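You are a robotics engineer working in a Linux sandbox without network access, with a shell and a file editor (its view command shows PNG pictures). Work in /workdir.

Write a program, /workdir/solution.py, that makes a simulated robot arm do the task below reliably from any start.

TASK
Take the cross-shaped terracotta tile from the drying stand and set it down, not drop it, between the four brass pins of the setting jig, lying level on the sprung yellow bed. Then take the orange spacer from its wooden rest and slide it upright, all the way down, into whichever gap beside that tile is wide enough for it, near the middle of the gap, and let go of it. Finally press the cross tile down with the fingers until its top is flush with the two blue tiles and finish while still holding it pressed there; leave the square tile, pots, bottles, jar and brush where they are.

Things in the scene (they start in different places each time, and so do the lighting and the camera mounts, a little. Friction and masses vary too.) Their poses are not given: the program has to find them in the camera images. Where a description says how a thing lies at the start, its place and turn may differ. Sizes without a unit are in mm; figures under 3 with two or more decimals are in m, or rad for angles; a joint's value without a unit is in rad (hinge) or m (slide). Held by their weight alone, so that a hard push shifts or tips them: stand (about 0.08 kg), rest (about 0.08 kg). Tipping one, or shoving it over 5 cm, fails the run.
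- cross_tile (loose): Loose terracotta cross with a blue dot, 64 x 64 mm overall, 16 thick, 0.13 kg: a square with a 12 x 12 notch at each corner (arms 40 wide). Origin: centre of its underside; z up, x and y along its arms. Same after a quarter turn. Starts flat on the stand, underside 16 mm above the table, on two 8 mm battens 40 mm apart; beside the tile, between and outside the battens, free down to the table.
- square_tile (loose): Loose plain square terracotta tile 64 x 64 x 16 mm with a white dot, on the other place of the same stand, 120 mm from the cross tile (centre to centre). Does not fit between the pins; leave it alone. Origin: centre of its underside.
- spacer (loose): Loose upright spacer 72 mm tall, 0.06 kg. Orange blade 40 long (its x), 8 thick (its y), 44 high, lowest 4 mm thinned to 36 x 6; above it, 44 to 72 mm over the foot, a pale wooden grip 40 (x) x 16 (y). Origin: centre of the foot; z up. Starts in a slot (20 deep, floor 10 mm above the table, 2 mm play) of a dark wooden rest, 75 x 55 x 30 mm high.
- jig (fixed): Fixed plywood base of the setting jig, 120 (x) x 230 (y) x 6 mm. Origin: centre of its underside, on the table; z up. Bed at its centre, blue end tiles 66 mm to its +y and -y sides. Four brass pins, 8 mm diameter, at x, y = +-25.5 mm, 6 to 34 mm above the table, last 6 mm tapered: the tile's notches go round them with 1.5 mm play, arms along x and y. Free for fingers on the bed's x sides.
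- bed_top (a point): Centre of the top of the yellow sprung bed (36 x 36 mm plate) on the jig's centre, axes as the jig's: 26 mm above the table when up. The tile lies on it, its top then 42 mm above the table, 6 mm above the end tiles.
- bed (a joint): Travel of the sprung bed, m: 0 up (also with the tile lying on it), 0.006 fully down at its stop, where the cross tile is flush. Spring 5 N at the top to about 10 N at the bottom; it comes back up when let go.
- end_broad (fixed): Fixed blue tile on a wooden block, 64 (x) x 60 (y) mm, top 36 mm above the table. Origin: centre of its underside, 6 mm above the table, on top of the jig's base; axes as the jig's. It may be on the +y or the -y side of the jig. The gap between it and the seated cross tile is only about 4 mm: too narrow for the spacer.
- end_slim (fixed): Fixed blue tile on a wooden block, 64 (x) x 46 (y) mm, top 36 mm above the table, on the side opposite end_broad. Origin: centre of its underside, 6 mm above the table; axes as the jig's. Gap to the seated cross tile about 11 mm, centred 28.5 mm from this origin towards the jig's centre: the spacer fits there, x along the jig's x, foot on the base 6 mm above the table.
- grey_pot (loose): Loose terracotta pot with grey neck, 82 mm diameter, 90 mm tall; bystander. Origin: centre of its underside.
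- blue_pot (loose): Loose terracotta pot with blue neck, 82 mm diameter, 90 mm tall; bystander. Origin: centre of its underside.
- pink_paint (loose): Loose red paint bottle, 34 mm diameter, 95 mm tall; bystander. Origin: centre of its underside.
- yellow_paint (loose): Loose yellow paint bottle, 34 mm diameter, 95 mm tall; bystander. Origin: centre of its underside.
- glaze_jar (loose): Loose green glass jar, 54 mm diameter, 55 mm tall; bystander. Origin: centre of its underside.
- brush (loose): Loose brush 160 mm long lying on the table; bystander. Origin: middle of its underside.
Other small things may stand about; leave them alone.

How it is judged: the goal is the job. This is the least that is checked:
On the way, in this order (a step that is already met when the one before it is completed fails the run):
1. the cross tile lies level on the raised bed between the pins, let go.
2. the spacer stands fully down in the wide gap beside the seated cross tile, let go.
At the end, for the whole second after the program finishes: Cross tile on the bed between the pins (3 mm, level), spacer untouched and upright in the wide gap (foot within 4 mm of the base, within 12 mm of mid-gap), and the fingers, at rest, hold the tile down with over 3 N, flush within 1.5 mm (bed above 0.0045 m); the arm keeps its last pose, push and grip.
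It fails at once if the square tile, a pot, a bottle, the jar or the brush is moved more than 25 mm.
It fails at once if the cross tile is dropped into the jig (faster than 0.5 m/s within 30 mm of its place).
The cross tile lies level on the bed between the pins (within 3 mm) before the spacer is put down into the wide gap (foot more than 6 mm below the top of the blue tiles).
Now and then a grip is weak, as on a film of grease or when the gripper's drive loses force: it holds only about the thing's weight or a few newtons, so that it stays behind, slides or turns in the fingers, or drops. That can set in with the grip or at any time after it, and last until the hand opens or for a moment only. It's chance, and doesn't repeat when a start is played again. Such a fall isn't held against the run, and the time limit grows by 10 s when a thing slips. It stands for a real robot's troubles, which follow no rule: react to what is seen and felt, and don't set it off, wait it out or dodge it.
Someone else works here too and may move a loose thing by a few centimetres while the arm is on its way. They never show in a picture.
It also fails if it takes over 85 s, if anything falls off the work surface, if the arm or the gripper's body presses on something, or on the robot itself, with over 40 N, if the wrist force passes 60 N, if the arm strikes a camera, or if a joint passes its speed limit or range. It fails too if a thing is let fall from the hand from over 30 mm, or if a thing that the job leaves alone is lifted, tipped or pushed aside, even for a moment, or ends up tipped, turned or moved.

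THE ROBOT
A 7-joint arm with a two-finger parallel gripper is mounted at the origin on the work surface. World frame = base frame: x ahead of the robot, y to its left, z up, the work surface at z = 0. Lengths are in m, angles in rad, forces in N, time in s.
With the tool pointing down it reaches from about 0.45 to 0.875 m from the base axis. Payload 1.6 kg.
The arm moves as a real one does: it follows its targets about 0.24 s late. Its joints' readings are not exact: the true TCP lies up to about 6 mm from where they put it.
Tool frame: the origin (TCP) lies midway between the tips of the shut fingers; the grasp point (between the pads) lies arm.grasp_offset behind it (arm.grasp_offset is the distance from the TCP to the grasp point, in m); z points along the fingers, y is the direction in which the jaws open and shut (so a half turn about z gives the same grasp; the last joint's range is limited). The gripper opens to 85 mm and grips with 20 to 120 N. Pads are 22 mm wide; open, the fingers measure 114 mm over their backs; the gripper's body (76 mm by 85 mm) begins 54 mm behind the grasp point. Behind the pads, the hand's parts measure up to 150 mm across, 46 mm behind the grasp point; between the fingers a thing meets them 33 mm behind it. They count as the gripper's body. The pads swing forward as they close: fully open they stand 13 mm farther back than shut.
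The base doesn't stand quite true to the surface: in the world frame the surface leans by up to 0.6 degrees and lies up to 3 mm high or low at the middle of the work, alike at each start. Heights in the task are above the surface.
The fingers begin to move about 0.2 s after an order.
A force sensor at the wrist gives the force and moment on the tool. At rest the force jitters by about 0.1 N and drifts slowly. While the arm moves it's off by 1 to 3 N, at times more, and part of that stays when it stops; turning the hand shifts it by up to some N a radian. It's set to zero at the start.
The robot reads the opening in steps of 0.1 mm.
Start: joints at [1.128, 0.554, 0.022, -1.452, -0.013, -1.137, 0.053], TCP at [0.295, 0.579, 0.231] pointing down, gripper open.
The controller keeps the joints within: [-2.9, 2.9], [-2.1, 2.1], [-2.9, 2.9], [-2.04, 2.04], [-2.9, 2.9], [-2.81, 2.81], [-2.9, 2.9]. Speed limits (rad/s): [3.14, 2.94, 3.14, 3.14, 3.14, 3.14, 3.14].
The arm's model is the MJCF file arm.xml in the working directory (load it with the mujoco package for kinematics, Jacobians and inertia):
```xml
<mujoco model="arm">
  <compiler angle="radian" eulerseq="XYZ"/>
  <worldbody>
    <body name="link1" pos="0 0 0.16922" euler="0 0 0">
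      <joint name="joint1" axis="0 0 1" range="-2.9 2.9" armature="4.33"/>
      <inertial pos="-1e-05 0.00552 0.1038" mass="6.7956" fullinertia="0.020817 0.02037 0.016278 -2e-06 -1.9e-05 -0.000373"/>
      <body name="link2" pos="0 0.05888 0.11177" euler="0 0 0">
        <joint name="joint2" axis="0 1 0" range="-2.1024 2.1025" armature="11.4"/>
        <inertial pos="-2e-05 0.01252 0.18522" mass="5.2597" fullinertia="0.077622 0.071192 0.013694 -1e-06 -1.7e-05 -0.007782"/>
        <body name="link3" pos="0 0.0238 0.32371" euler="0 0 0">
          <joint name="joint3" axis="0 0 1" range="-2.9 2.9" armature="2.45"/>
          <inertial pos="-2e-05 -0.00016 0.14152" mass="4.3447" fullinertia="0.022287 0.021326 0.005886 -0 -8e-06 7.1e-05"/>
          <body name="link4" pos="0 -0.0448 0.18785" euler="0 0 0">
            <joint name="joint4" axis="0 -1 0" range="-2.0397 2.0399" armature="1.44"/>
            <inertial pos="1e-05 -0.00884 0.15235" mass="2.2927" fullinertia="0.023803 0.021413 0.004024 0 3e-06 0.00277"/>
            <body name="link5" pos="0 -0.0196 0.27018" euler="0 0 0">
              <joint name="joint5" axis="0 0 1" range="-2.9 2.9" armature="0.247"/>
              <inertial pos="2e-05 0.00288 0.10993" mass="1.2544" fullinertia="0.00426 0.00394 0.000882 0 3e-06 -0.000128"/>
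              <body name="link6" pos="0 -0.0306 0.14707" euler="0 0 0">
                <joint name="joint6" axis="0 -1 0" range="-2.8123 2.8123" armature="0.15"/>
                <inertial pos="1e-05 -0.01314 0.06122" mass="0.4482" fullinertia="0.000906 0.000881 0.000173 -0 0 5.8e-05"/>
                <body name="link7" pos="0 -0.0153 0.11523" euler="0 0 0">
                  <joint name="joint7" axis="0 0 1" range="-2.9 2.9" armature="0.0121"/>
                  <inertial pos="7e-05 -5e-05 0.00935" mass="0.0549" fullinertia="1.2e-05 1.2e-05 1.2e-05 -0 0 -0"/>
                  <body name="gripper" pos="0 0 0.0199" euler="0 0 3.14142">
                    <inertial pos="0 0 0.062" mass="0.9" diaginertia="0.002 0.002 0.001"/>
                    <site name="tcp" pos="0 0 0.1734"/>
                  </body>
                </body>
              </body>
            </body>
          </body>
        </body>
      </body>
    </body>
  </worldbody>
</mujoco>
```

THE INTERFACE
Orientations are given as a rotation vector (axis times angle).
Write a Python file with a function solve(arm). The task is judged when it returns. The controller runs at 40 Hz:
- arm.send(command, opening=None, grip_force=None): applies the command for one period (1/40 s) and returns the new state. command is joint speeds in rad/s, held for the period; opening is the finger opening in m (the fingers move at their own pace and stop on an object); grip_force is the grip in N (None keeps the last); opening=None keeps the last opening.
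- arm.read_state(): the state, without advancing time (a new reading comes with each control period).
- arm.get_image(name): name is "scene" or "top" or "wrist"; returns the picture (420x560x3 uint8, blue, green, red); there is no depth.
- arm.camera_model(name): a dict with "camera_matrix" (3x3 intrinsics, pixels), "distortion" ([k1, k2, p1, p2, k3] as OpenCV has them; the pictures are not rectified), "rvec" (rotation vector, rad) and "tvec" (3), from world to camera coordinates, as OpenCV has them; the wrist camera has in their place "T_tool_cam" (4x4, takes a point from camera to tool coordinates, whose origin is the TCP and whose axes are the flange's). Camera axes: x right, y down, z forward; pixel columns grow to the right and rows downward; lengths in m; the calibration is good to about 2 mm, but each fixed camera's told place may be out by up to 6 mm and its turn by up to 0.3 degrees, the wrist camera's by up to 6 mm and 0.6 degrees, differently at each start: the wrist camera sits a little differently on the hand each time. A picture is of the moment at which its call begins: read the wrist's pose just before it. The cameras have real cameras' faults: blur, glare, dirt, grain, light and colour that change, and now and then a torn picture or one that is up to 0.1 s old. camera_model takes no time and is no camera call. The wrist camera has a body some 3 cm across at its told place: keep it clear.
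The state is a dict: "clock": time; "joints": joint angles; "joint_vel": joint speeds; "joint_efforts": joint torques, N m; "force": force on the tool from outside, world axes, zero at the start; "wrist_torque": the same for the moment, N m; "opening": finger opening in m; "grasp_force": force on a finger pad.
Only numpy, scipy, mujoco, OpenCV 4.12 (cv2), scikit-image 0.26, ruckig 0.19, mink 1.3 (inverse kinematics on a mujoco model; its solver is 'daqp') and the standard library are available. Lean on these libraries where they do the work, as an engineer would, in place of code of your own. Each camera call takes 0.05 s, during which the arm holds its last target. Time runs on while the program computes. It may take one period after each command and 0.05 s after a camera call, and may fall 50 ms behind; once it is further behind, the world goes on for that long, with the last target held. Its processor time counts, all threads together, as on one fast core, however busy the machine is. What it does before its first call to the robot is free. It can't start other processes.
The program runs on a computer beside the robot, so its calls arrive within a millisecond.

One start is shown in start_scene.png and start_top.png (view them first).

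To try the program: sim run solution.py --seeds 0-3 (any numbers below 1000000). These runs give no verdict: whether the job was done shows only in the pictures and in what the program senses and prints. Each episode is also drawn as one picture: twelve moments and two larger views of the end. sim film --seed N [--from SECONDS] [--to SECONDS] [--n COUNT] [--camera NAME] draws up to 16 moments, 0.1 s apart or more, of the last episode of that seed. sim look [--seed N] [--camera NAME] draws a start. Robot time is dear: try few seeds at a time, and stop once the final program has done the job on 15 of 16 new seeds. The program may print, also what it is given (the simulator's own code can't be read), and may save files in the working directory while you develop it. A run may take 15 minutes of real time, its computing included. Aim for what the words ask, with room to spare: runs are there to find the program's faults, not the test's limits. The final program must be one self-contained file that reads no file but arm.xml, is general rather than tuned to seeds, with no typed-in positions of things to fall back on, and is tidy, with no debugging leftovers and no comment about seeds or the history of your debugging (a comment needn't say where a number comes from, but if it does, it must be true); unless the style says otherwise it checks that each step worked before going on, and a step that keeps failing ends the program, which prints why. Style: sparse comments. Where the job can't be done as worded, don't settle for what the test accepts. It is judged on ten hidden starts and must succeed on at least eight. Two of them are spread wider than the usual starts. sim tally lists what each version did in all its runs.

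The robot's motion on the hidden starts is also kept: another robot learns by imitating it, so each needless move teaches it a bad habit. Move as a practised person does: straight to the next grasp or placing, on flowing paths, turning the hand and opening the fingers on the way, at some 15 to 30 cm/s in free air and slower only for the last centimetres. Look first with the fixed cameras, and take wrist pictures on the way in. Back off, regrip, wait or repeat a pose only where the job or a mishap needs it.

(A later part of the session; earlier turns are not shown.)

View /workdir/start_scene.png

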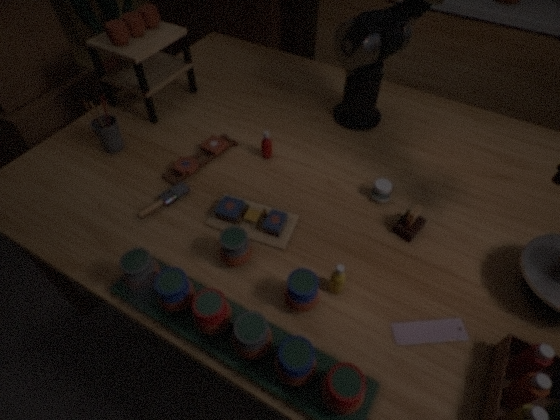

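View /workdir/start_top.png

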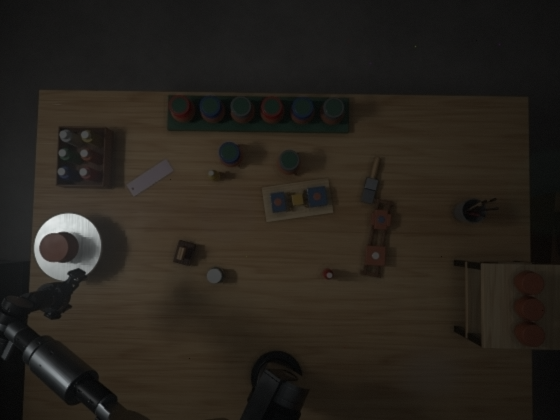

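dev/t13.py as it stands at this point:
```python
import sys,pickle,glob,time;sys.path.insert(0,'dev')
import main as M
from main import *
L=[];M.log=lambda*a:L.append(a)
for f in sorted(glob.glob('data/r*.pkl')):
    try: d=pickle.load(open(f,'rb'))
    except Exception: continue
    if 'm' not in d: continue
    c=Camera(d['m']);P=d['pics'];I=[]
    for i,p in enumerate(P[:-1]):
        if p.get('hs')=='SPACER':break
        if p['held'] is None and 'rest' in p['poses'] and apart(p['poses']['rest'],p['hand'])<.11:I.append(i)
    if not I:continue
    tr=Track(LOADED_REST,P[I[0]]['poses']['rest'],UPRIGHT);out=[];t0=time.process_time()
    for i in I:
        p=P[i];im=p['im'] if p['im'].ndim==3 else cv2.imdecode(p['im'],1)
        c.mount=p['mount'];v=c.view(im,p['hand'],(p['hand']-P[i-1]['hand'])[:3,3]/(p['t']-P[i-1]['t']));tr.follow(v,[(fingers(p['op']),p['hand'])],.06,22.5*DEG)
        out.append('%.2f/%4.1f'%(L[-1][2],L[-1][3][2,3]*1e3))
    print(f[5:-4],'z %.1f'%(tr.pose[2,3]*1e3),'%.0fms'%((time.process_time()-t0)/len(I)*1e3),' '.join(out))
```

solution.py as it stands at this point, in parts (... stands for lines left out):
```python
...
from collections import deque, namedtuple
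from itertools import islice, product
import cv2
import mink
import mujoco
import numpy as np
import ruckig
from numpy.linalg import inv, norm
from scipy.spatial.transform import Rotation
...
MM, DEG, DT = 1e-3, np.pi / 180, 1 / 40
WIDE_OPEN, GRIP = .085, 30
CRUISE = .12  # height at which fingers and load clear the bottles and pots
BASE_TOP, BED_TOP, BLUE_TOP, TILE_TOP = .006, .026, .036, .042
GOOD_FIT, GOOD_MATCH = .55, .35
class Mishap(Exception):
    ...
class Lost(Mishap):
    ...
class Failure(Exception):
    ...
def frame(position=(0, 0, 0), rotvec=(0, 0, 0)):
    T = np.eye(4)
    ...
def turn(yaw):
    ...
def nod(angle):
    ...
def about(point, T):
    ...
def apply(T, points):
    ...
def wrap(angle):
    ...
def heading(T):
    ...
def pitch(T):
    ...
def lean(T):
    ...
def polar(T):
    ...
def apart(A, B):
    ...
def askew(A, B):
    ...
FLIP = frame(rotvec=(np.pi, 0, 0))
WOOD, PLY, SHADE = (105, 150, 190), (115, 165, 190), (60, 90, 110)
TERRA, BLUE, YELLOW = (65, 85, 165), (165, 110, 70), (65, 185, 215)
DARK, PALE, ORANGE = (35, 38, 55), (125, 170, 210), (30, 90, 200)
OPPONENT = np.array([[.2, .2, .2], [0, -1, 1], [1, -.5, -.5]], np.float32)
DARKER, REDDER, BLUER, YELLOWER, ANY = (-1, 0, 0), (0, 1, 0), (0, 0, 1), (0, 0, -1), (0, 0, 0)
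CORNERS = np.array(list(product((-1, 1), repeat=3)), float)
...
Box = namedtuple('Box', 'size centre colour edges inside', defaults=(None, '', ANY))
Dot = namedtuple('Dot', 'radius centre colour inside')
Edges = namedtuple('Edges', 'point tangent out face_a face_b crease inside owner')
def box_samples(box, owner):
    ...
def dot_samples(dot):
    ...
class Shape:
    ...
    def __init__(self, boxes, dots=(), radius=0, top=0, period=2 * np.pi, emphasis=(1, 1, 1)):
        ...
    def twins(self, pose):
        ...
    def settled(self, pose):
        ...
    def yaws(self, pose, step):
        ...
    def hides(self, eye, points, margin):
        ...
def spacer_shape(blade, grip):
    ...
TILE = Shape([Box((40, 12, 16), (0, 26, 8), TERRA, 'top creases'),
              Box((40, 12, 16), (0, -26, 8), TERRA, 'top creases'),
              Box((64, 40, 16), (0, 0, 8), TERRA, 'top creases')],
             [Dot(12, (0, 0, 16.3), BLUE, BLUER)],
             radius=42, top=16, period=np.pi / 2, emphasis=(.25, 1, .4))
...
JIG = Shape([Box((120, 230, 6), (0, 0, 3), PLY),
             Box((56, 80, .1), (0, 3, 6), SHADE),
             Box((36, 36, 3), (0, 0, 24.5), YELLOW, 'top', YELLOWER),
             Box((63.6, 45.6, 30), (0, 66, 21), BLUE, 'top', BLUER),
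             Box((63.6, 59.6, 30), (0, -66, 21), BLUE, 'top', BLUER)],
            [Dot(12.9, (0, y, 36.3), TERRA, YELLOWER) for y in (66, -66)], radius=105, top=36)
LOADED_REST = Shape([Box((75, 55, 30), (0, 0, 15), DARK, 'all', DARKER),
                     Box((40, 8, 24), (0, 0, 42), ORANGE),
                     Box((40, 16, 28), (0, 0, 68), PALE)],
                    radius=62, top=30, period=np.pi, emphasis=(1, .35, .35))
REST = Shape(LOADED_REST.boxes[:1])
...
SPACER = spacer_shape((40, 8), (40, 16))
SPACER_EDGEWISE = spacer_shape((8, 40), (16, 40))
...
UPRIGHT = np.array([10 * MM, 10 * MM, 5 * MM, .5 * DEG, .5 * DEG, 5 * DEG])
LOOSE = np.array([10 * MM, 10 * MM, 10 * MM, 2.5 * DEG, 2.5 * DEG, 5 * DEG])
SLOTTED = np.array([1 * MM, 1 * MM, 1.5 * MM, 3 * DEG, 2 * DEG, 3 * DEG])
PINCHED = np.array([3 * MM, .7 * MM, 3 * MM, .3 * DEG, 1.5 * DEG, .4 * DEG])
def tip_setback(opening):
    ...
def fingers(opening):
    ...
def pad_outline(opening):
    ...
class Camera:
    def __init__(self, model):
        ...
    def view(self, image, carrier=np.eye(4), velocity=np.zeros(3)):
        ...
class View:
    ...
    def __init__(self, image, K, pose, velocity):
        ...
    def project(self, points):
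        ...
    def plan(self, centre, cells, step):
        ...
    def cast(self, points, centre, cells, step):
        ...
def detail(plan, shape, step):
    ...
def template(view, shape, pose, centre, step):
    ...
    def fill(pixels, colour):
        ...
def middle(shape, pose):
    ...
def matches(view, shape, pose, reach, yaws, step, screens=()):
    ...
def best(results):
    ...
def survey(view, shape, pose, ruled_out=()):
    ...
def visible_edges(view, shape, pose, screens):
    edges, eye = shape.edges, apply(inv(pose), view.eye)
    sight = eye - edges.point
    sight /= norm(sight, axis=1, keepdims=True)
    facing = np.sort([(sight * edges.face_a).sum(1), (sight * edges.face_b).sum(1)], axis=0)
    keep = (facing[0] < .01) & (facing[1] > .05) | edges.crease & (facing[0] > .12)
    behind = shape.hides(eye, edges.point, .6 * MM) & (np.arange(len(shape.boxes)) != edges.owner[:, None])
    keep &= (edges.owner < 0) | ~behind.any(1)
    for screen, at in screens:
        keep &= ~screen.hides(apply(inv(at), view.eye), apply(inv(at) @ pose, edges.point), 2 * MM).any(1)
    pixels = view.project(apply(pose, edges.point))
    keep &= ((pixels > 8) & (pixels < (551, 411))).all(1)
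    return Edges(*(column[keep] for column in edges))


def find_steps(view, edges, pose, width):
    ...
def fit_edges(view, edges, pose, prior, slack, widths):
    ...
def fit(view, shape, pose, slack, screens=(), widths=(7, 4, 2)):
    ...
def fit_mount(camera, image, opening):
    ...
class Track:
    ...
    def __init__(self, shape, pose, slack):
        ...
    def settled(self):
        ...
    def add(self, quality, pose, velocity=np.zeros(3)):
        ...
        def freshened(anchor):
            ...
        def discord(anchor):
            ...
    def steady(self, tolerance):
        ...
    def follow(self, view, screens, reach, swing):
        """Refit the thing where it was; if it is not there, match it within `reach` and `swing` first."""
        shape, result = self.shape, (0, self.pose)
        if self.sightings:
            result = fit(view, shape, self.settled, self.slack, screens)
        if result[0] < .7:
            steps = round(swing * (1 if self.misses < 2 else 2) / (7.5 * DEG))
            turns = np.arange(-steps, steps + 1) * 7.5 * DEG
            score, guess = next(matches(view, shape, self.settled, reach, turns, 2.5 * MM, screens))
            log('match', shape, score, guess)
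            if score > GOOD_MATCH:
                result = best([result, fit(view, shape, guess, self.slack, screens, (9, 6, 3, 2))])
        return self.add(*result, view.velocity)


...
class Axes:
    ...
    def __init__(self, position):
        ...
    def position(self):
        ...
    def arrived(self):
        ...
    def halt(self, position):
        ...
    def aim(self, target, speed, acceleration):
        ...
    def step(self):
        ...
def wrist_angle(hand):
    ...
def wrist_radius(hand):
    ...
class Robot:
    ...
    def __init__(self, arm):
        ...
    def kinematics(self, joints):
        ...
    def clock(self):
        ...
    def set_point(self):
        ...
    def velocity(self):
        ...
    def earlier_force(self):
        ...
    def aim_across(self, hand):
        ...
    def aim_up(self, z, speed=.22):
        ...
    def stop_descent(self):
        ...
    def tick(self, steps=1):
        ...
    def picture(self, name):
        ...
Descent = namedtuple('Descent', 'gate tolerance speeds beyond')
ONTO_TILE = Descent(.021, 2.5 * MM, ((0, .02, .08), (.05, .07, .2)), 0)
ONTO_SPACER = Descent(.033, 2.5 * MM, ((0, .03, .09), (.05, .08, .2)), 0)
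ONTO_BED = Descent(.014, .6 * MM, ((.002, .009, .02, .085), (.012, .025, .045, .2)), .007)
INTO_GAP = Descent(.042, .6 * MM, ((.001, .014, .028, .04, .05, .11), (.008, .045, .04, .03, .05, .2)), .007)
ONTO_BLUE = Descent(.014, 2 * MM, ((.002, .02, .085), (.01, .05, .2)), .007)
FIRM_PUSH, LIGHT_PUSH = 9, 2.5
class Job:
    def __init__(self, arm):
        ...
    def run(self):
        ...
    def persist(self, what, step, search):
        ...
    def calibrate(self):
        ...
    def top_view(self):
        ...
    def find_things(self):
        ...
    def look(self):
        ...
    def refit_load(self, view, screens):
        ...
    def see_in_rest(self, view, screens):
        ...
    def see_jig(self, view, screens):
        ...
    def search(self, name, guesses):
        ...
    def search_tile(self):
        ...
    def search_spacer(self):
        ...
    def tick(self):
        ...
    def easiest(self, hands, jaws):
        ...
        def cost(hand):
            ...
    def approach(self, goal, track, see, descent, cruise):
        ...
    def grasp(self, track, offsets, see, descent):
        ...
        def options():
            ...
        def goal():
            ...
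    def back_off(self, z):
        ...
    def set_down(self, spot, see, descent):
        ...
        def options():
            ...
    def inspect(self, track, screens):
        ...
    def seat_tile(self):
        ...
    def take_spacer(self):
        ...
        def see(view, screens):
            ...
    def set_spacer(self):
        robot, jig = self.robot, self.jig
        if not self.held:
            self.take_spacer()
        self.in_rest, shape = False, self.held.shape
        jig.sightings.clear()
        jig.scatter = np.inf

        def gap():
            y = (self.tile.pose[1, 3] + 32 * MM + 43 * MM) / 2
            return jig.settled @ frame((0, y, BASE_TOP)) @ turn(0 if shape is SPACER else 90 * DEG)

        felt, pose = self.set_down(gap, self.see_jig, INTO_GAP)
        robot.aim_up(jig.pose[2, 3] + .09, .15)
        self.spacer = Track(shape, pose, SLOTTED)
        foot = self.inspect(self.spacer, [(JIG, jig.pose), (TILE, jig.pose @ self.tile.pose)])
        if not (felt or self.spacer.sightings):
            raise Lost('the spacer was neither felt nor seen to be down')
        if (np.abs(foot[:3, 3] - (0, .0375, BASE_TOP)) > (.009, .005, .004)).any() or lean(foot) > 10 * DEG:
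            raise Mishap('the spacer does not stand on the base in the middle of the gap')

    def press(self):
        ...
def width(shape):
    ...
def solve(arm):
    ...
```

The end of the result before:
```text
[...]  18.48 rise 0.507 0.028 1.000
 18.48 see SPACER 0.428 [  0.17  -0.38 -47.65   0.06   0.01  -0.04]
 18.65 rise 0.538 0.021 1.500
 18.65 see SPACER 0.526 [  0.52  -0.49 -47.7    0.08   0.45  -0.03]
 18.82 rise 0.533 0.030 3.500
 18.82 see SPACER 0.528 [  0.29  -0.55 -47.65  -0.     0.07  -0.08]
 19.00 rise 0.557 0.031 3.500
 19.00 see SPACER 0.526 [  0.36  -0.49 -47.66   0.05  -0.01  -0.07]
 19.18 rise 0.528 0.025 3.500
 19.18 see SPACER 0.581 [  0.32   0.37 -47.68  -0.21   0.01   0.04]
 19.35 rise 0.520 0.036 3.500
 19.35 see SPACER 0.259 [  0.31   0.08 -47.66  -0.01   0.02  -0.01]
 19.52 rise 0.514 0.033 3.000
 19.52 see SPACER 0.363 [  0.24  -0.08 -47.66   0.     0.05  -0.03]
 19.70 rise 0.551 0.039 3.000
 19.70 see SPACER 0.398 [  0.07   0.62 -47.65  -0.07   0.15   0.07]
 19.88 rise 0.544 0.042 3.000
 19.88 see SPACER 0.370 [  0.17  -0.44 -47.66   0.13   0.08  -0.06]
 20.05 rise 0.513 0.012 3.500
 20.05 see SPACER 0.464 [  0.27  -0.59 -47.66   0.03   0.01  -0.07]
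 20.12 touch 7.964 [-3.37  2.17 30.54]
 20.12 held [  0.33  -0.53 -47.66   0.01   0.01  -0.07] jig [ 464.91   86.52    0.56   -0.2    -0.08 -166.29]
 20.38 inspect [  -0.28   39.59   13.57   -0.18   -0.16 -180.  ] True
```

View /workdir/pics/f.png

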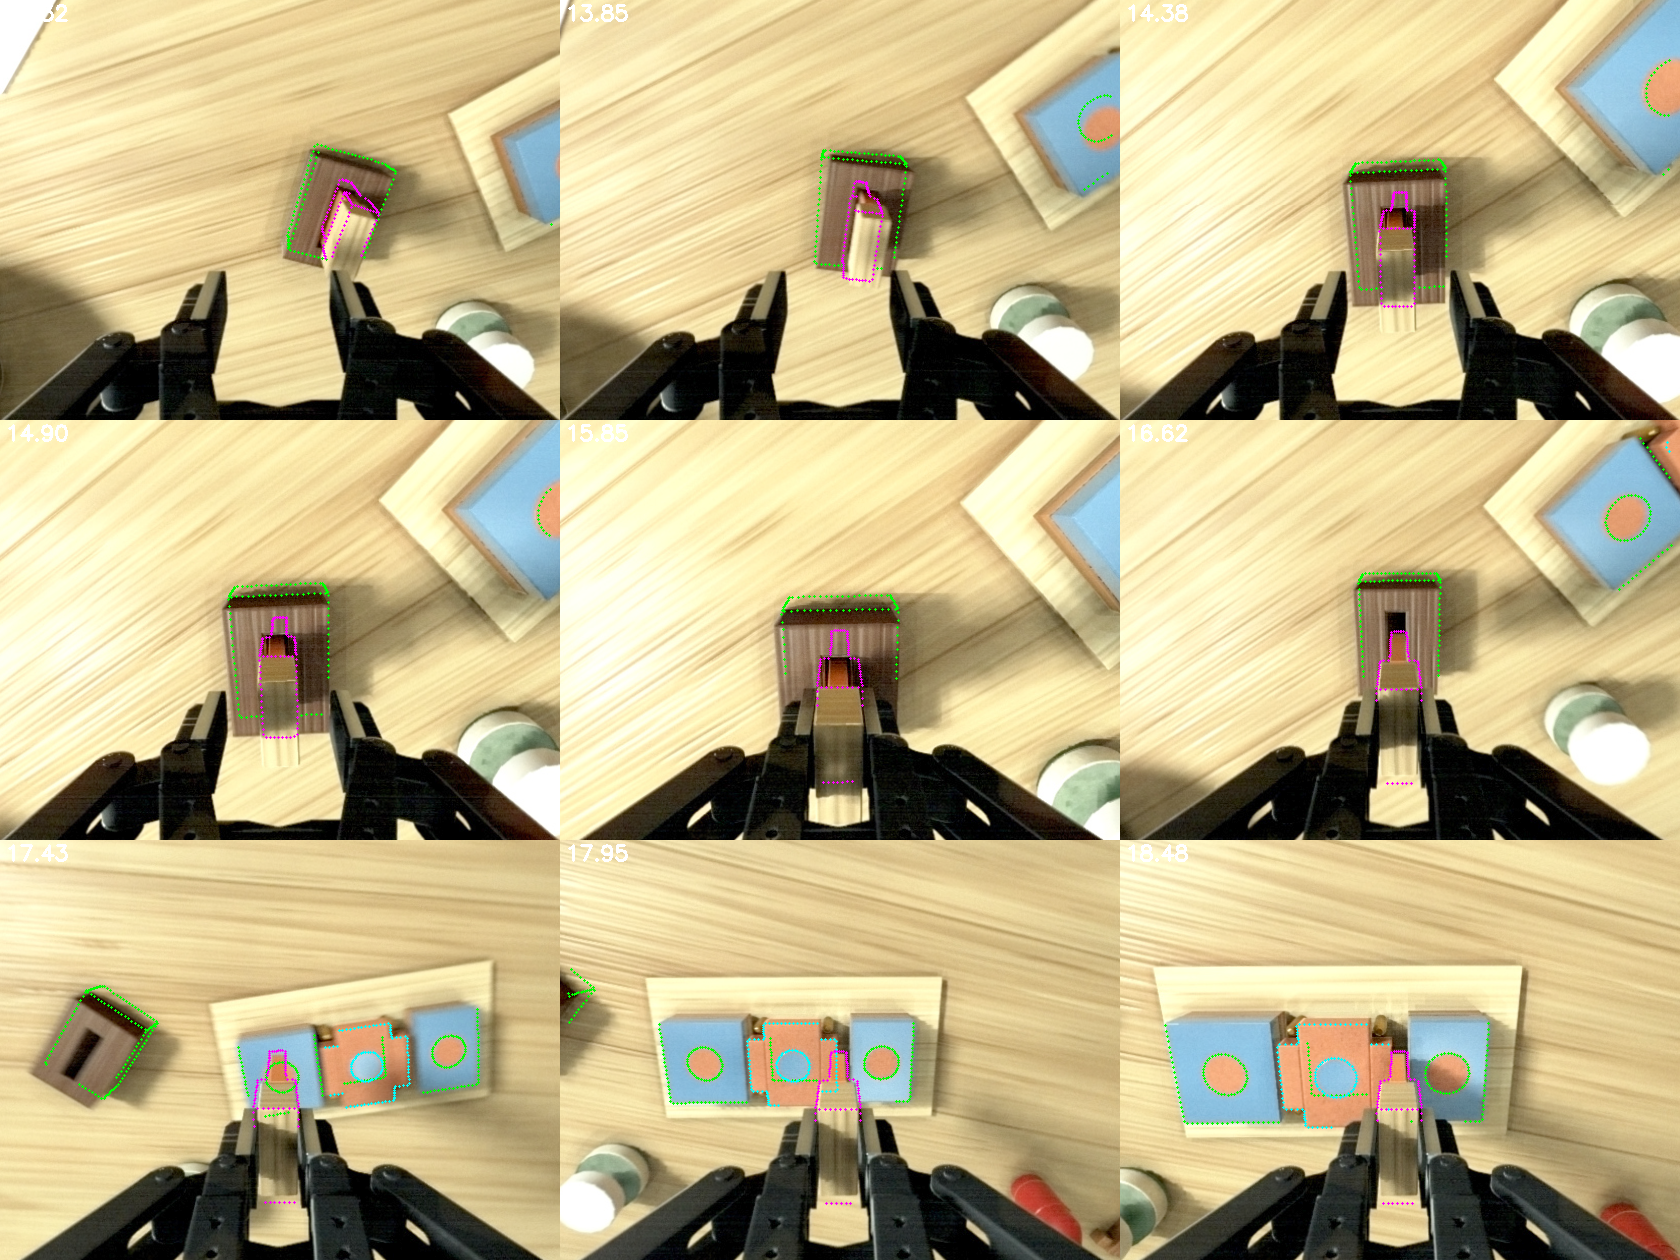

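```bash
cd /workdir && python - <<'E'
s=open('dev/main.py').read()
def rep(a,b):
    global s
    assert s.count(a)==1,(s.count(a),a)
    s=s.replace(a,b)
rep("""    return Edges(*(column[keep] for column in edges))""","""    edges = edges._replace(inside=edges.inside * (facing[0] < .01)[:, None])
    return Edges(*(column[keep] for column in edges))""")
a=s.index("        shape, result = self.shape, (0, self.pose)"); b=s.index("class Load")
s=s[:a]+'''        shape = self.shape

        # Shadows and grain can pass for the outline, but mostly at an unlikely height.
        def refit(start, widths):
            quality, pose = fit(view, shape, start, self.slack, screens, widths)
            return quality - ((pose[2, 3] - self.level) / .025) ** 2, pose

        start = self.settled
        result = refit(start, (7, 4, 2)) if self.sightings else (0, start)
        if result[0] < .7:
            steps = round(swing * (1 if self.misses < 2 else 2) / (7.5 * DEG))
            turns = np.arange(-steps, steps + 1) * 7.5 * DEG
            score, guess = next(matches(view, shape, start, reach, turns, 2.5 * MM, screens))
            log('match', shape, score, guess)
            if score > GOOD_MATCH:
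                result = best([result, refit(guess, (9, 6, 3, 2)), refit(guess, (4, 3, 2))])
        if FAINT_FIT < result[0] < .8:
            start = shape.settled(result[1])
            ray = apply(start, shape.pivot) - view.eye
            shifts = [ray * (self.level + dz * MM - start[2, 3]) / ray[2] for dz in (-4, 0, 4)]
            result = best([result] + [refit(frame(shift) @ start, (3, 2, 2)) for shift in shifts])
        return self.add(*result, view.velocity)


'''+s[b:]
open('dev/main.py','w').write(s)
s=open('dev/t13.py').read()
s=s.replace("<.11:I","<.16:I").replace("'z %.1f'%(tr.pose[2,3]*1e3)","'z %.1f'%(tr.pose[2,3]*1e3),'d %.1f'%(apart(tr.pose,P[I[-1]+1]['poses']['rest'])*1e3)").replace("'%.2f/%4.1f'","'%.2f/%2.0f'")
s=s.replace("Track(LOADED_REST,P[I[0]]","Track(LOADED_REST,P[0]")
open('dev/t13.py','w').write(s)
E
python dev/t13.py
```

```text
r22001079996 z 2.3 d 0.3 30ms 0.57/ 1 0.71/ 1 0.77/ 2 0.77/ 2 0.81/ 2 0.78/ 2 0.77/ 2 0.71/ 2
r22015335063 z 3.2 d 0.0 14ms 0.74/ 3 0.86/ 2 0.87/ 3 0.91/-1 0.89/ 3 0.88/ 3
r22161586151 z 3.2 d 0.1 32ms 0.59/ 2 0.97/ 2 0.78/-2 0.96/-1 0.82/ 2 0.83/ 3 0.86/ 3 0.86/ 3 0.83/ 3
r22166912421 z 2.7 d 0.3 27ms 0.55/ 1 0.76/-4 0.71/ 3 0.74/ 3 0.77/ 3 0.77/ 3
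r22169036746 z 3.2 d 0.4 17ms 0.66/ 8 0.80/ 5 0.89/ 3 0.80/ 3 0.90/ 1
r22169119508 z 3.1 d 0.1 16ms 0.31/ 1 0.76/ 3 0.85/ 3 0.85/ 3 0.85/ 2 0.85/ 3
r22220056188 z 3.1 d 0.0 45ms 0.46/-1 0.74/-2 0.75/ 3 0.77/ 3 0.80/ 3 0.75/ 3
r22223178523 z 2.0 d 0.0 28ms 0.74/ 2 0.81/ 0 0.96/ 1 0.97/ 2 0.96/ 2 0.91/-0 0.89/ 2
r22227598692 z 2.5 d 0.2 59ms 0.00/ 0 0.00/ 0 0.63/ 2 0.65/-4 0.70/ 3 0.66/ 3 0.66/ 2 0.67/ 3 0.66/ 3 0.67/ 2 0.66/-0
r22228274210 z 3.6 d 0.2 36ms 0.51/-1 0.99/ 2 0.83/ 4 0.69/ 3 0.81/ 4 0.80/ 4 0.89/ 3 0.82/ 4 0.88/ 3
r22640487624 z 2.9 d 0.1 25ms 0.43/ 1 0.80/-3 0.71/ 3 0.77/ 3 0.80/ 3 0.78/ 3 0.77/ 3 0.76/ 3 0.83/ 1
r22642571562 z 2.5 d 0.1 25ms 0.74/ 4 0.75/-0 0.92/ 2 0.72/-0 0.82/ 3 0.79/ 3 0.76/ 3 0.78/ 2 0.76/-0
r22647109761 z 2.6 d 0.3 88ms 0.00/ 0 0.00/ 0 0.61/ 3 0.62/ 2 0.70/ 3 0.66/ 3 0.67/ 3 0.65/ 3 0.65/ 3 0.66/ 3 0.64/-0 0.60/ 3
r22655279046 z 2.0 d 0.0 15ms 0.69/ 2 0.79/ 3 0.92/ 1 0.93/ 2 0.93/ 2 0.91/ 2 0.91/ 2 0.91/ 2 0.88/ 2 0.89/ 2
r22892046495 z 1.5 d 0.1 20ms 0.62/ 4 0.59/ 3 0.73/-3 0.92/ 2 0.80/ 2 0.76/ 2 0.79/-0 0.77/ 1 0.75/ 1
r22898545640 z 2.1 d 0.0 22ms 0.55/-3 0.65/ 3 0.78/ 1 0.78/ 2 0.84/ 2 0.82/ 2 0.78/-1 0.77/ 2 0.81/ 2 0.79/-3 0.81/ 2
r22899705209 z 2.0 d 0.0 16ms 0.77/-3 0.74/-2 0.97/ 2 0.94/ 2 0.91/ 2 0.95/ 2 0.94/ 1 0.92/ 2 0.91/ 2
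r22922949997 z 2.0 d 0.4 50ms 0.62/ 7 0.59/ 1 0.83/ 2 0.67/-6 0.68/ 2 0.71/ 2 0.71/ 2 0.69/ 2 0.72/ 1
r22960351264 z 3.6 d 0.1 21ms 0.92/ 1 0.79/ 3 0.80/ 3 0.85/ 4 0.86/ 4 0.85/ 4 0.80/ 4 0.84/ 1
r22967603971 z 2.6 d 0.0 22ms 0.72/ 1 0.81/-3 0.93/ 2 0.92/ 3 0.94/-0 0.94/ 3 0.94/ 3 0.93/ 3 0.89/ 3 0.96/ 2
r22979742882 z 2.7 d 0.0 20ms 0.73/ 4 0.71/ 3 0.75/ 2 0.79/ 3 0.85/ 3 0.82/ 3 0.84/ 3 0.86/ 3 0.89/ 1
r22991019772 z 2.8 d 0.2 38ms 0.57/ 0 0.66/ 2 0.63/ 2 0.77/ 0 0.76/-1 0.77/ 0 0.74/ 0 0.72/ 3 0.69/ 0 0.63/ 3
r23143118869 z 3.2 d 0.1 16ms 0.77/ 1 0.96/ 3 0.93/ 1 0.89/ 3 0.92/ 3 0.92/ 2 0.92/ 3 0.93/ 3 0.89/ 3
r23392286913 z 0.3 d 0.4 23ms 0.62/-4 0.69/ 3 0.72/-1 0.74/-1 0.73/-1 0.93/-0 0.91/ 1 0.89/-0 0.87/ 0 0.89/ 0
r23417873837 z 3.2 d 0.0 20ms 0.78/ 2 0.81/-4 0.94/ 2 0.88/ 3 0.93/ 3 0.91/ 3 0.92/ 3 0.91/ 3 0.92/ 3
r23551131665 z 0.3 d 0.4 30ms 0.65/-4 0.72/ 2 0.75/-3 0.76/-2 0.74/-1 0.85/-1 0.83/ 0 0.93/ 0 0.89/-2 0.87/ 0
r23841067168 z 3.1 d 0.0 13ms 0.73/ 2 0.97/ 3 0.95/ 1 0.90/ 3 0.93/ 3 0.92/ 2 0.94/ 3 0.91/ 3 0.89/ 3
r23876935715 z 0.4 d 0.3 33ms 0.68/-3 0.70/ 3 0.75/-1 0.74/-3 0.79/-1 0.79/-1 0.85/ 1 0.93/ 1 0.92/ 0 0.88/ 0
r23953987135 z 1.8 d 0.2 22ms 0.58/-1 0.98/ 1 0.87/ 1 0.87/ 2 0.87/ 2 0.87/ 2 0.90/ 2 0.85/ 2 0.87/ 2 0.83/ 2
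r24025228995 z 3.5 d 9.1 49ms 0.46/ 0 0.64/-3 0.60/ 2 0.70/ 3 0.69/ 3 0.71/ 3 0.69/ 4 0.71/ 4 0.70/ 3 0.67/ 3
r24217374729 z 1.6 d 0.0 24ms 0.70/ 1 0.81/ 1 0.81/ 1 0.93/ 2 0.91/ 2 0.93/ 2 0.92/ 2
r24226130016 z 3.5 d 0.1 59ms 0.56/ 0 0.64/-3 0.66/ 2 0.68/ 3 0.69/ 3 0.67/-4 0.71/ 3 0.70/ 4 0.69/ 4 0.68/ 3
r24227341973 z 1.5 d 0.1 22ms 0.78/ 2 0.89/ 1 0.85/ 1 0.83/ 2 0.81/-2 0.84/ 1 0.89/ 1 0.82/ 2 0.82/ 1 0.90/ 1
r24229831513 z 2.4 d 0.0 27ms 0.65/ 2 0.72/ 3 0.81/ 0 0.89/ 3 0.88/ 2 0.87/ 2 0.82/ 2 0.82/-1 0.82/-2
r24287897744 z 2.0 d 0.0 50ms 0.46/-5 0.49/-9 0.65/ 1 0.60/ 2 0.61/ 2 0.63/ 2 0.61/ 2 0.66/ 2 0.64/ 2 0.69/ 2
r24290488088 z 1.5 d 0.1 52ms 0.50/ 0 0.49/ 2 0.51/ 4 0.62/ 1 0.63/ 2 0.66/ 1 0.66/ 1 0.67/-2 0.50/-0
r24290691954 z 3.7 d 0.0 50ms 0.55/ 1 0.97/-0 0.63/ 2 0.70/ 3 0.74/ 4 0.74/ 4 0.68/ 4 0.74/ 4 0.69/ 4 0.79/ 4
r24297862344 z 3.0 d 0.0 23ms 0.50/ 3 0.69/-9 0.85/ 3 0.85/ 3 0.86/ 3 0.83/ 3 0.85/ 3 0.82/ 3 0.85/ 0 0.81/ 3
r24413055335 z 2.1 d 0.2 20ms 0.33/ 0 0.72/-4 0.69/ 1 0.91/ 1 0.87/ 3 0.81/ 3 0.81/ 3 0.83/ 0 0.77/ 3 0.73/ 2
r24413272969 z 2.6 d 0.0 30ms 0.00/ 0 0.00/ 0 0.00/ 0 0.81/ 2 0.80/ 3 0.96/ 3 0.89/ 3 0.91/ 3 0.91/ 3 0.88/ 3 0.89/-0 0.86/ 3
r24416246117 z 2.6 d 0.0 44ms 0.00/ 0 0.61/-0 0.67/ 3 0.80/ 1 0.64/ 3 0.62/ 3 0.62/ 1 0.62/ 3 0.63/ 3 0.63/ 3
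r24417893997 z 2.2 d 0.0 30ms 0.64/ 3 0.55/ 5 0.72/ 2 0.81/ 2 0.86/ 2 0.83/ 2 0.86/ 2 0.82/ 2 0.80/ 2 0.82/ 2 0.78/-1 0.76/ 2
r24592325161 z 1.5 d 3.3 31ms 0.44/-3 0.84/ 3 0.65/ 4 0.66/-9 0.74/ 2 0.81/ 2 0.75/-6 0.92/-4 0.97/ 1 0.97/ 1 0.96/ 0 0.96/ 1 0.96/ 2 0.96/ 2 0.90/-2 0.96/ 2
r24593934182 z 1.0 d 0.1 32ms 0.60/-6 0.63/-1 0.71/-5 0.85/ 0 0.92/ 1 0.79/ 0 0.81/ 1 0.84/ 1 0.86/ 1 0.86/-1 0.92/ 1
r24616412453 z 1.0 d 0.0 34ms 0.00/ 0 0.00/ 0 0.20/-0 0.00/ 0 0.95/ 2 0.91/ 2 0.89/ 2 0.86/ 1 0.84/ 1 0.85/ 1 0.86/ 1 0.86/-0 0.84/ 1 0.84/ 1
```

```bash
cd /workdir && python - <<'E'
s=open('dev/main.py').read()
def rep(a,b):
    global s
    assert s.count(a)==1,(s.count(a),a)
    s=s.replace(a,b)
rep("(FAINT_FIT if self.shape in SPACERS else GOOD_FIT)","(GOOD_FIT if self.shape in (TILE, JIG) else FAINT_FIT)")
rep("""    return np.dstack([(xx - yy) / energy, 2 * xy / energy, np.clip(plan[..., 1] / (level + .3 * np.median(level)), 0, 1) / 2])""",
"""    redness = np.clip(plan[..., 1] / (level + .3 * np.median(level)), 0, 1)
    return np.dstack([(xx - yy) / energy, 2 * xy / energy, redness / 2])""")
rep("""        felt, pose = self.set_down(gap""","""        felt, _ = self.set_down(gap""")
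rep("log('inspect', inv(jig.settled) @ pose, felt)","log('inspect', inv(jig.settled) @ _, felt)")
open('dev/main.py','w').write(s)
E
cat > dev/build.sh <<'E'
grep -v -E '^\s*(log\(|trace\(self\)|keep\(self, image\))' dev/main.py > solution.py
E
sh dev/build.sh; python - <<'E'
import ast,re,builtins,collections
s=open('solution.py').read();t=ast.parse(s)
print(len(s.splitlines()),[i+1 for i,l in enumerate(s.splitlines()) if len(l)>120])
c=collections.Counter(re.findall(r'[A-Za-z_]\w*',s))
defs={n.id for n in ast.walk(t) if isinstance(n,ast.Name) and isinstance(n.ctx,ast.Store)}|{n.name for n in ast.walk(t) if isinstance(n,(ast.FunctionDef,ast.ClassDef))}|{n.arg for n in ast.walk(t) if isinstance(n,ast.arg)}|{a.asname or a.name for n in ast.walk(t) if isinstance(n,(ast.Import,ast.ImportFrom)) for a in n.names}|{n.name for n in ast.walk(t) if isinstance(n,ast.ExceptHandler)}
print('once',[d for d in defs|{n.attr for n in ast.walk(t) if isinstance(n,ast.Attribute) and isinstance(n.ctx,ast.Store)} if c[d]<2])
print('undefined',{n.id for n in ast.walk(t) if isinstance(n,ast.Name)}-defs-set(dir(builtins)))
for f in ast.walk(t):
    if isinstance(f,ast.FunctionDef):
        L={n.id for n in ast.walk(f) if isinstance(n,ast.Name) and isinstance(n.ctx,ast.Load)}
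        u=({n.id for n in ast.walk(f) if isinstance(n,ast.Name) and isinstance(n.ctx,ast.Store)}|{a.arg for a in f.args.args})-L-{'_'}
        if u:print(f.name,u)
E
sed -n '/^class Job/,$p' solution.py
```

```text
1129 []
once ['max_jerk', 'current_acceleration', 'max_acceleration', 'max_velocity', 'synchronization', 'current_velocity']
undefined set()
class Job:
    def __init__(self, arm):
        self.robot = Robot(arm)
        self.top, self.wrist = Camera(arm.camera_model('top')), Camera(arm.camera_model('wrist'))
        self.jig = self.tile = self.socket = self.spacer = self.held = None
        self.last_look, self.last_seen, self.blocked = -1, None, []

    def run(self):
        self.calibrate()
        self.find_things()
        self.persist('seat the tile', self.seat_tile, lambda: self.search('cross tile', self.spot_tile, TILE))
        self.persist('set the spacer', self.set_spacer, lambda: self.search('spacer', self.spot_spacer, LOADED_REST))
        self.persist('press the tile', self.press, None)

    def persist(self, what, step, search):
        for _ in range(4):
            try:
                return step()
            except Mishap as mishap:
                print(f'{self.robot.clock:.1f} s, trying to {what}: {mishap}')
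                if isinstance(mishap, Lost):
                    search()
        raise Failure(f'could not {what} in four tries')

    # Looking

    def calibrate(self):
        for _ in range(4):
            image = self.robot.picture('wrist')
            quality, mount = fit_mount(self.wrist, image, self.robot.state['opening'])
            if quality > .6:
                self.wrist.mount = mount
                return
        raise Failure('the wrist camera does not see the fingers')

    def top_view(self):
        return self.top.view(np.mean([self.robot.picture('top') for _ in range(2)], axis=0))

    def find_things(self):
        for _ in range(3):
            view = self.top_view()
            scores, (jig, tile, rest) = zip(*(survey(view, shape, frame((0, 0, z))) for shape, z in
                                              ((JIG, 0), (TILE, 16 * MM), (LOADED_REST, 0))))
            if min(scores) > GOOD_MATCH:
                break
        else:
            raise Failure('the top camera does not show the jig, the cross tile and the spacer')
        flat = np.array([3 * MM, 3 * MM, MM, .1 * DEG, .1 * DEG, 10 * DEG])
        _, tile = best(fit(view, TILE, tile @ turn(yaw), flat, (), (2, 2, 1)) for yaw in TILE.yaws(tile, 15 * DEG))
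        self.jig, self.tile = Track(JIG, jig, UPRIGHT), Track(TILE, tile, LOOSE)
        self.socket = Track(LOADED_REST, rest, UPRIGHT)
        self.spacer = Track(SPACER, rest @ frame((0, 0, slot_floor(LOADED_REST))), LOOSE)

    def look(self):
        """A wrist picture, and the things in it that may hide others."""
        robot = self.robot
        image = robot.picture('wrist')
        self.last_look = robot.clock
        view = self.wrist.view(image, robot.hand, robot.velocity)
        screens = [(fingers(robot.state['opening']), robot.hand)]
        if self.held:
            self.held.watch(view, robot.hand, screens)
            screens.append((self.held.shape, robot.hand @ self.held.pose))
        return view, screens

    def see_spacer(self, view, screens):
        """Follow the spacer, by way of the rest or gap that it stands in, if any."""
        socket = self.socket
        if not socket:
            self.spacer.add(*fit(view, self.spacer.shape, self.spacer.settled, LYING, screens), view.velocity)
        elif socket.follow(view, screens, .06, 22.5 * DEG):
            seen = socket.shape.settled(socket.sightings[0][0])
            foot = seen @ frame((0, 0, slot_floor(socket.shape)))
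            self.spacer.add(*fit(view, SPACER, foot, SLOTTED, screens + [(socket.shape.rival, seen)]), view.velocity)

    def see_jig(self, view, screens):
        """Follow the jig and the tile that lies in it."""
        jig, seat = self.jig, self.tile
        if jig.follow(view, screens + [(TILE, jig.pose @ seat.pose)], .02, 0):
            seen = jig.sightings[0][0]
            quality, pose = fit(view, TILE, seen @ seat.settled, seat.slack, screens)
            seat.add(quality, inv(seen) @ pose)

    def search(self, name, spot, shape):
        """Look round where a thing was last seen until `spot` finds it, helped by the top camera."""
        robot, last = self.robot, self.last_seen
        start = frame(last[:3, 3], (0, 0, heading(robot.hand)))

        def places():
            yield start
            score, pose = survey(self.top_view(), shape, np.eye(4), [start])
            if score > SURE_MATCH[shape]:
                yield frame(pose[:3, 3], (0, 0, heading(robot.hand)))
            for x in (-.09, .07):
                yield start @ frame((x, 0, 0))

        for place in places():
            place[:2, 3] *= max(1, .41 / polar(place)[0])
            robot.aim_up(CRUISE + .03)
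            while not (robot.up.arrived and robot.across.arrived) or norm(robot.velocity) > .02:
                if robot.set_point[2, 3] > CRUISE - .02:
                    robot.aim_across(place)
                robot.tick()
            if spot(frame((*place[:2, 3], self.jig.pose[2, 3])), *self.look()):
                return
        raise Failure(f'the {name} is nowhere to be seen in a pose from which it can be taken')

    def spot_tile(self, place, view, screens):
        flat = place @ frame((0, 0, 12 * MM))
        score, pose = best(islice(matches(view, TILE, flat, .14, TILE.yaws(flat, 10 * DEG), 3 * MM, screens), 3))
        quality, pose = best(fit(view, TILE, pose @ about(TILE.pivot, frame(rotvec=(*tilt, 0))), LOOSE, screens,
                                 (9, 9, 6, 3, 2)) for tilt in ((0, 0), (-.3, 0), (.3, 0), (0, -.3), (0, .3)))
        self.tile = Track(TILE, pose, LOOSE)
        return score > SURE_MATCH[TILE] and quality > GOOD_FIT

    def spot_spacer(self, place, view, screens):
        def stands_in(socket, pose, reach, yaws):
            score, pose = next(matches(view, socket, pose, reach, yaws, 2.5 * MM, screens))
            self.socket = Track(socket, pose, UPRIGHT)
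            self.spacer = Track(SPACER, pose @ frame((0, 0, slot_floor(socket))), LOOSE)
            return score > SURE_MATCH[socket]

        if stands_in(LOADED_REST, place, .12, LOADED_REST.yaws(place, 10 * DEG)):
            return True
        score, shape, pose = find_fallen_spacer(view, place, screens)
        if score > .32:
            self.socket, self.spacer = None, Track(shape, pose, LYING)
            return True
        gap = self.jig.settled @ frame((0, GAP_MIDDLE, 0))
        return apart(gap, place) < .1 and stands_in(LOADED_GAP, gap, 8 * MM, [0])

    # Moving

    def tick(self):
        robot = self.robot
        robot.tick()
        if self.held and robot.state['opening'] < width(self.held.shape) - 5 * MM:
            self.held, robot.opening = None, WIDE_OPEN
            self.last_seen = frame(.1 * robot.velocity) @ robot.hand
            raise Lost('it slipped out of the fingers')

    def easiest(self, hands, jaws, onward=()):
        """The index of the hand pose that is in reach, clear of the jig and takes the least turning."""
        now = self.robot.hand
        tips = np.array(list(product((-.011, .011), (-1, 1), (tip_setback(jaws),))))
        tips = np.vstack([tips * (1, y, 1) for y in (jaws / 2, jaws / 2 + .015)])

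        def cost(hand):
            points = apply(inv(self.jig.pose) @ hand, tips)[:, None]
            fouls = (np.abs(points - JIG.centres) < JIG.halves + 2 * MM).all(2).any()
            fouls |= any(apart(hand, T) < .02 and abs(hand[:3, 1] @ T[:3, 1]) > .9 for T in self.blocked)
            beyond = lean(hand) > 70 * DEG or abs(wrist_angle(hand)) > WRIST_RANGE or wrist_radius(hand) < .36
            effort = abs(wrist_angle(hand) - wrist_angle(now)) + abs(wrap(heading(hand) - heading(now)))
            return effort + 1.5 * turning(hand, onward) + 20 * abs(hand[2, 1]) + 10 * fouls + 50 * beyond

        return int(np.argmin([cost(hand) for hand in hands]))

    def approach(self, goal, track, see, descent, cruise):
        """Fly to `goal()` in one sweep, calling `see` on the way in; return the push that ends it, if any."""
        robot, near_since, committed = self.robot, None, False
        while True:
            target, now = goal(), robot.set_point
            distance, skew = apart(target, now), askew(target, now)
            height, left = now[2, 3] - target[2, 3], robot.hand[2, 3] - target[2, 3]
            near = distance < .045 and skew < 25 * DEG
            near_since = near_since or near and robot.clock
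            waited = robot.clock - near_since if near_since else 0
            tolerance = descent.tolerance * max(1, waited - .5)
            if self.held:
                ready = self.held.steady(tolerance) or self.held.misses > 4
            else:
                ready = robot.state['opening'] > width(track.shape) + 10 * MM
            lined_up = distance < tolerance + MM and skew < 1.5 * DEG and apart(target, robot.hand) < 5 * MM
            sighted = descent.blind or track.steady(tolerance)
            committed = committed and distance < 8 * MM or ready and lined_up and sighted

            if committed or near and height > descent.gate - 5 * MM or now[2, 3] > cruise - .05:
                robot.aim_across(target)
            if committed or near and track.sightings:
                z = target[2, 3] + (-1.3 * descent.seat if committed else descent.gate + max(0, distance - 15 * MM))
                robot.aim_up(z, np.interp(height, *descent.speeds) if z < now[2, 3] else .15)
            else:
                robot.aim_up(cruise, .22 if now[2, 3] < cruise else .05)
            if committed and robot.up.arrived and left < 4 * MM:
                return None
            if not committed and waited > (5 if track.sightings else 1.8):
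                self.last_seen = target
                raise (Mishap if self.held else Lost)('the wrist camera gets no steady sight of the goal')

            since_look = robot.clock - self.last_look
            if apart(target, robot.hand) < .16:
                if since_look > .14 and not (committed and left < 7 * MM):
                    see(*self.look())
            elif self.held and since_look > .35:
                self.look()
            self.tick()

            push = robot.state['force'] - robot.earlier_force
            seating = committed and descent.seat and left < 4 * MM
            if near and robot.velocity[2] < .005 and push[2] > (LIGHT_PUSH if seating else FIRM_PUSH):
                robot.stop_descent()
                return push

    def grasp(self, track, offsets, see, descent, onward=()):
        """Take a thing with the hand at one of `offsets` in its frame."""
        robot, shape = self.robot, track.shape
        robot.opening = min(WIDE_OPEN, width(shape) + 28 * MM)

        def options():
            return [twin @ offset for twin in shape.twins(track.settled) for offset in offsets]

        chosen = options()[self.easiest(options(), robot.opening, onward)]

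        def goal():
            nonlocal chosen
            chosen = max(options(), key=lambda T: (T[:3, :3] * chosen[:3, :3]).sum())
            return chosen

        if self.approach(goal, track, see, descent, CRUISE + .01) is not None:
            if robot.hand[2, 3] > chosen[2, 3] + 6 * MM:
                self.blocked.append(chosen)
                self.back_off(chosen[2, 3] + descent.gate)
                raise Mishap('the fingers met something on the way down')
            self.back_off(robot.hand[2, 3] + 2 * MM + tip_setback(robot.opening) - tip_setback(width(shape)))
        jaws, robot.opening, began = robot.opening, 0, robot.clock
        while robot.state['grasp_force'] < GRIP / 2 and robot.clock < began + .9:
            self.tick()
        if abs(robot.state['opening'] - width(shape)) > 4 * MM or robot.state['grasp_force'] < GRIP / 2:
            robot.opening = jaws
            self.back_off(chosen[2, 3] + descent.gate)
            raise Mishap('the grasp did not take')
        self.held = Load(shape, max(shape.twins(inv(robot.hand) @ track.settled), key=lambda T: T[1, 1]))

    def back_off(self, z):
        self.robot.aim_up(z, .1)
        while not self.robot.up.arrived:
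            self.tick()

    def set_down(self, spot, see, descent, onward=()):
        """Bring the held thing to `spot()` and let go: (whether the seat was felt, the thing's pose)."""
        robot, held, nudge = self.robot, self.held, np.zeros(3)

        def options():
            pose = held.settled
            grip = nod(-pitch(pose)) @ frame(-pose[:3, 3])
            return [frame(nudge) @ spot() @ turn(a) @ grip for a in (0, np.pi)]

        side = self.easiest(options(), width(held.shape), onward)
        hanging = max(0, inv(held.pose)[2, 3] if descent is INTO_GAP else 0)
        for _ in range(3):
            push = self.approach(lambda: options()[side], self.jig, see, descent, CRUISE + hanging)
            robot.stop_descent()
            if push is None or robot.hand[2, 3] - options()[side][2, 3] < descent.seat:
                break
            print(f'{robot.clock:.1f} s: it caught on the way down')
            self.back_off(options()[side][2, 3] + descent.gate)
            if norm(push[:2]) > 1.5:
                nudge[:2] += .8 * MM * push[:2] / norm(push[:2])
        else:
            raise Mishap('it will not go down')
        pose = robot.hand @ held.settled
        self.held, robot.opening, began = None, width(held.shape) + 16 * MM, robot.clock
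        while robot.state['opening'] < width(held.shape) + 5 * MM:
            self.tick()
            if robot.clock > began + 2:
                raise Failure('the fingers do not open')
        self.last_seen = pose
        return push is not None, pose

    # Steps

    def seat_tile(self):
        jig, onward = self.jig, [self.spacer.pose, self.jig.pose]

        def bed():
            return jig.settled @ frame((0, 0, BED_TOP)) @ turn(90 * DEG)

        if not self.held:
            self.grasp(self.tile, [frame((0, 0, 3 * MM - tip_setback(width(TILE))))],
                       lambda view, screens: self.tile.follow(view, screens, .06, 22.5 * DEG),
                       ONTO_TILE, [bed(), *onward])
        _, pose = self.set_down(bed, lambda view, screens: jig.follow(view, screens, .03, 7.5 * DEG), ONTO_BED, onward)
        self.robot.aim_up(CRUISE + .01)
        self.tile = tile = Track(TILE, pose, LOOSE)
        while len(tile.sightings) < 2:
            if tile.misses > 3:
                raise Lost('the tile is not where it was let go')
            view, screens = self.look()
            tile.follow(view, screens, .015, 7.5 * DEG)
            self.tick()
        seat = inv(jig.settled) @ tile.pose
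        if norm(seat[:2, 3]) > 2.8 * MM or abs(seat[2, 3] - BED_TOP) > 3.5 * MM or lean(seat) > 4.5 * DEG:
            raise Mishap('the tile does not lie level between the pins')
        # From here on the tile is followed in the jig's frame.
        self.tile = Track(TILE, seat, np.array([2 * MM, 2 * MM, MM, .3 * DEG, .3 * DEG, 2 * DEG]))

    def take_spacer(self):
        pose = self.spacer.pose
        if lean(pose) < 45 * DEG:
            self.grasp(self.spacer, [frame((0, 0, 47 * MM))], self.see_spacer, ONTO_SPACER, [self.jig.pose])
        else:
            grip_away = abs(wrap(polar(pose)[1] - np.arctan2(pose[1, 2], pose[0, 2]))) < 2.2
            offsets = [frame((side * 5 * MM, 0, .055)) @ nod(-side * 90 * DEG) for side in (1, -1)]
            self.grasp(self.spacer, offsets[:1] if grip_away else offsets, self.see_spacer, ONTO_SPACER)

    def regrip_spacer(self):
        """Lay a spacer that had fallen on the broad blue tile, where there is room to take it at a slant."""
        shape = self.held.shape
        lying = frame((0, -.036, BLUE_TOP + shape.halves[-1, 0])) @ turn(-90 * DEG) @ nod(90 * DEG)
        _, pose = self.set_down(lambda: self.jig.settled @ lying, self.see_jig, ONTO_BLUE)
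        self.spacer = Track(shape, pose, LYING)
        self.back_off(pose[2, 3] + .03)
        self.grasp(self.spacer, [frame((0, 0, .054)) @ nod(-55 * DEG)], self.see_spacer, ONTO_SPACER)

    def set_spacer(self):
        if not self.held:
            self.take_spacer()
        if lean(self.held.pose) > 75 * DEG:
            self.regrip_spacer()
        shape = self.held.shape
        self.jig = jig = Track(JIG, self.jig.pose, UPRIGHT)

        def gap():
            y = GAP_MIDDLE + self.tile.pose[1, 3] / 2
            return jig.settled @ frame((0, y, BASE_TOP)) @ turn(0 if shape is SPACER else 90 * DEG)

        felt, _ = self.set_down(gap, self.see_jig, INTO_GAP)
        self.robot.aim_up(jig.pose[2, 3] + .09, .15)
        if not felt:
            rises = [spacer_rise(self.look()[0], shape, gap()) for _ in range(2)]
            if not any(rise is not None and abs(rise) < 5.5 * MM for rise in rises):
                raise Lost('the spacer was neither felt nor seen to be down')

    def press(self):
        robot = self.robot
        # A little off centre, away from the spacer, but still over the bed.
        spots = [self.jig.settled @ frame((0, -8 * MM, TILE_TOP)) @ turn(a * DEG) for a in (0, 90, 180, 270)]
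        spot = spots[self.easiest(spots, 0)]
        over_spacer = spot[2, 3] + .036 + .012 * np.sin(lean(robot.hand))
        robot.aim_up(over_spacer + .012, .15)
        while robot.set_point[2, 3] < over_spacer + 2 * MM:
            self.tick()
        robot.opening = 0
        while apart(spot, robot.set_point) > 12 * MM or askew(spot, robot.set_point) > 5 * DEG:
            robot.aim_across(spot)
            self.tick()
        while True:
            robot.aim_across(spot)
            height = robot.set_point[2, 3] - spot[2, 3]
            robot.aim_up(spot[2, 3] - 8 * MM, np.interp(height, (.002, .03), (.012, .1)))
            self.tick()
            push, left = (robot.state['force'] - robot.earlier_force)[2], robot.hand[2, 3] - spot[2, 3]
            if push > (LIGHT_PUSH if left < 5 * MM else FIRM_PUSH):
                break
            if robot.up.arrived:
                raise Mishap('the tile was not felt')
        if left > 5 * MM:
            robot.stop_descent()
            raise Mishap('the fingers met something above the tile')
        zero, touched = robot.earlier_force[2], robot.hand[2, 3]
        z = touched - 7.6 * MM
        for _ in range(5):
            robot.aim_up(z, .012)
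            while not robot.up.arrived and robot.state['force'][2] - zero < 25:
                self.tick()
            z = robot.up.position[0]
            robot.up.halt([z])
            for _ in range(14):
                self.tick()
            force, travel = robot.state['force'][2] - zero, touched - robot.hand[2, 3]
            if 12.5 < force < 30:
                if travel < 5 * MM:
                    break
                return
            z -= np.clip((18 - force) / 12, -1, 1) * MM
        raise Mishap('the tile does not go down flush')


def solve(arm):
    try:
        Job(arm).run()
        print('done: the tile is held flush')
    except Failure as failure:
        print(f'stopped: {failure}')
```

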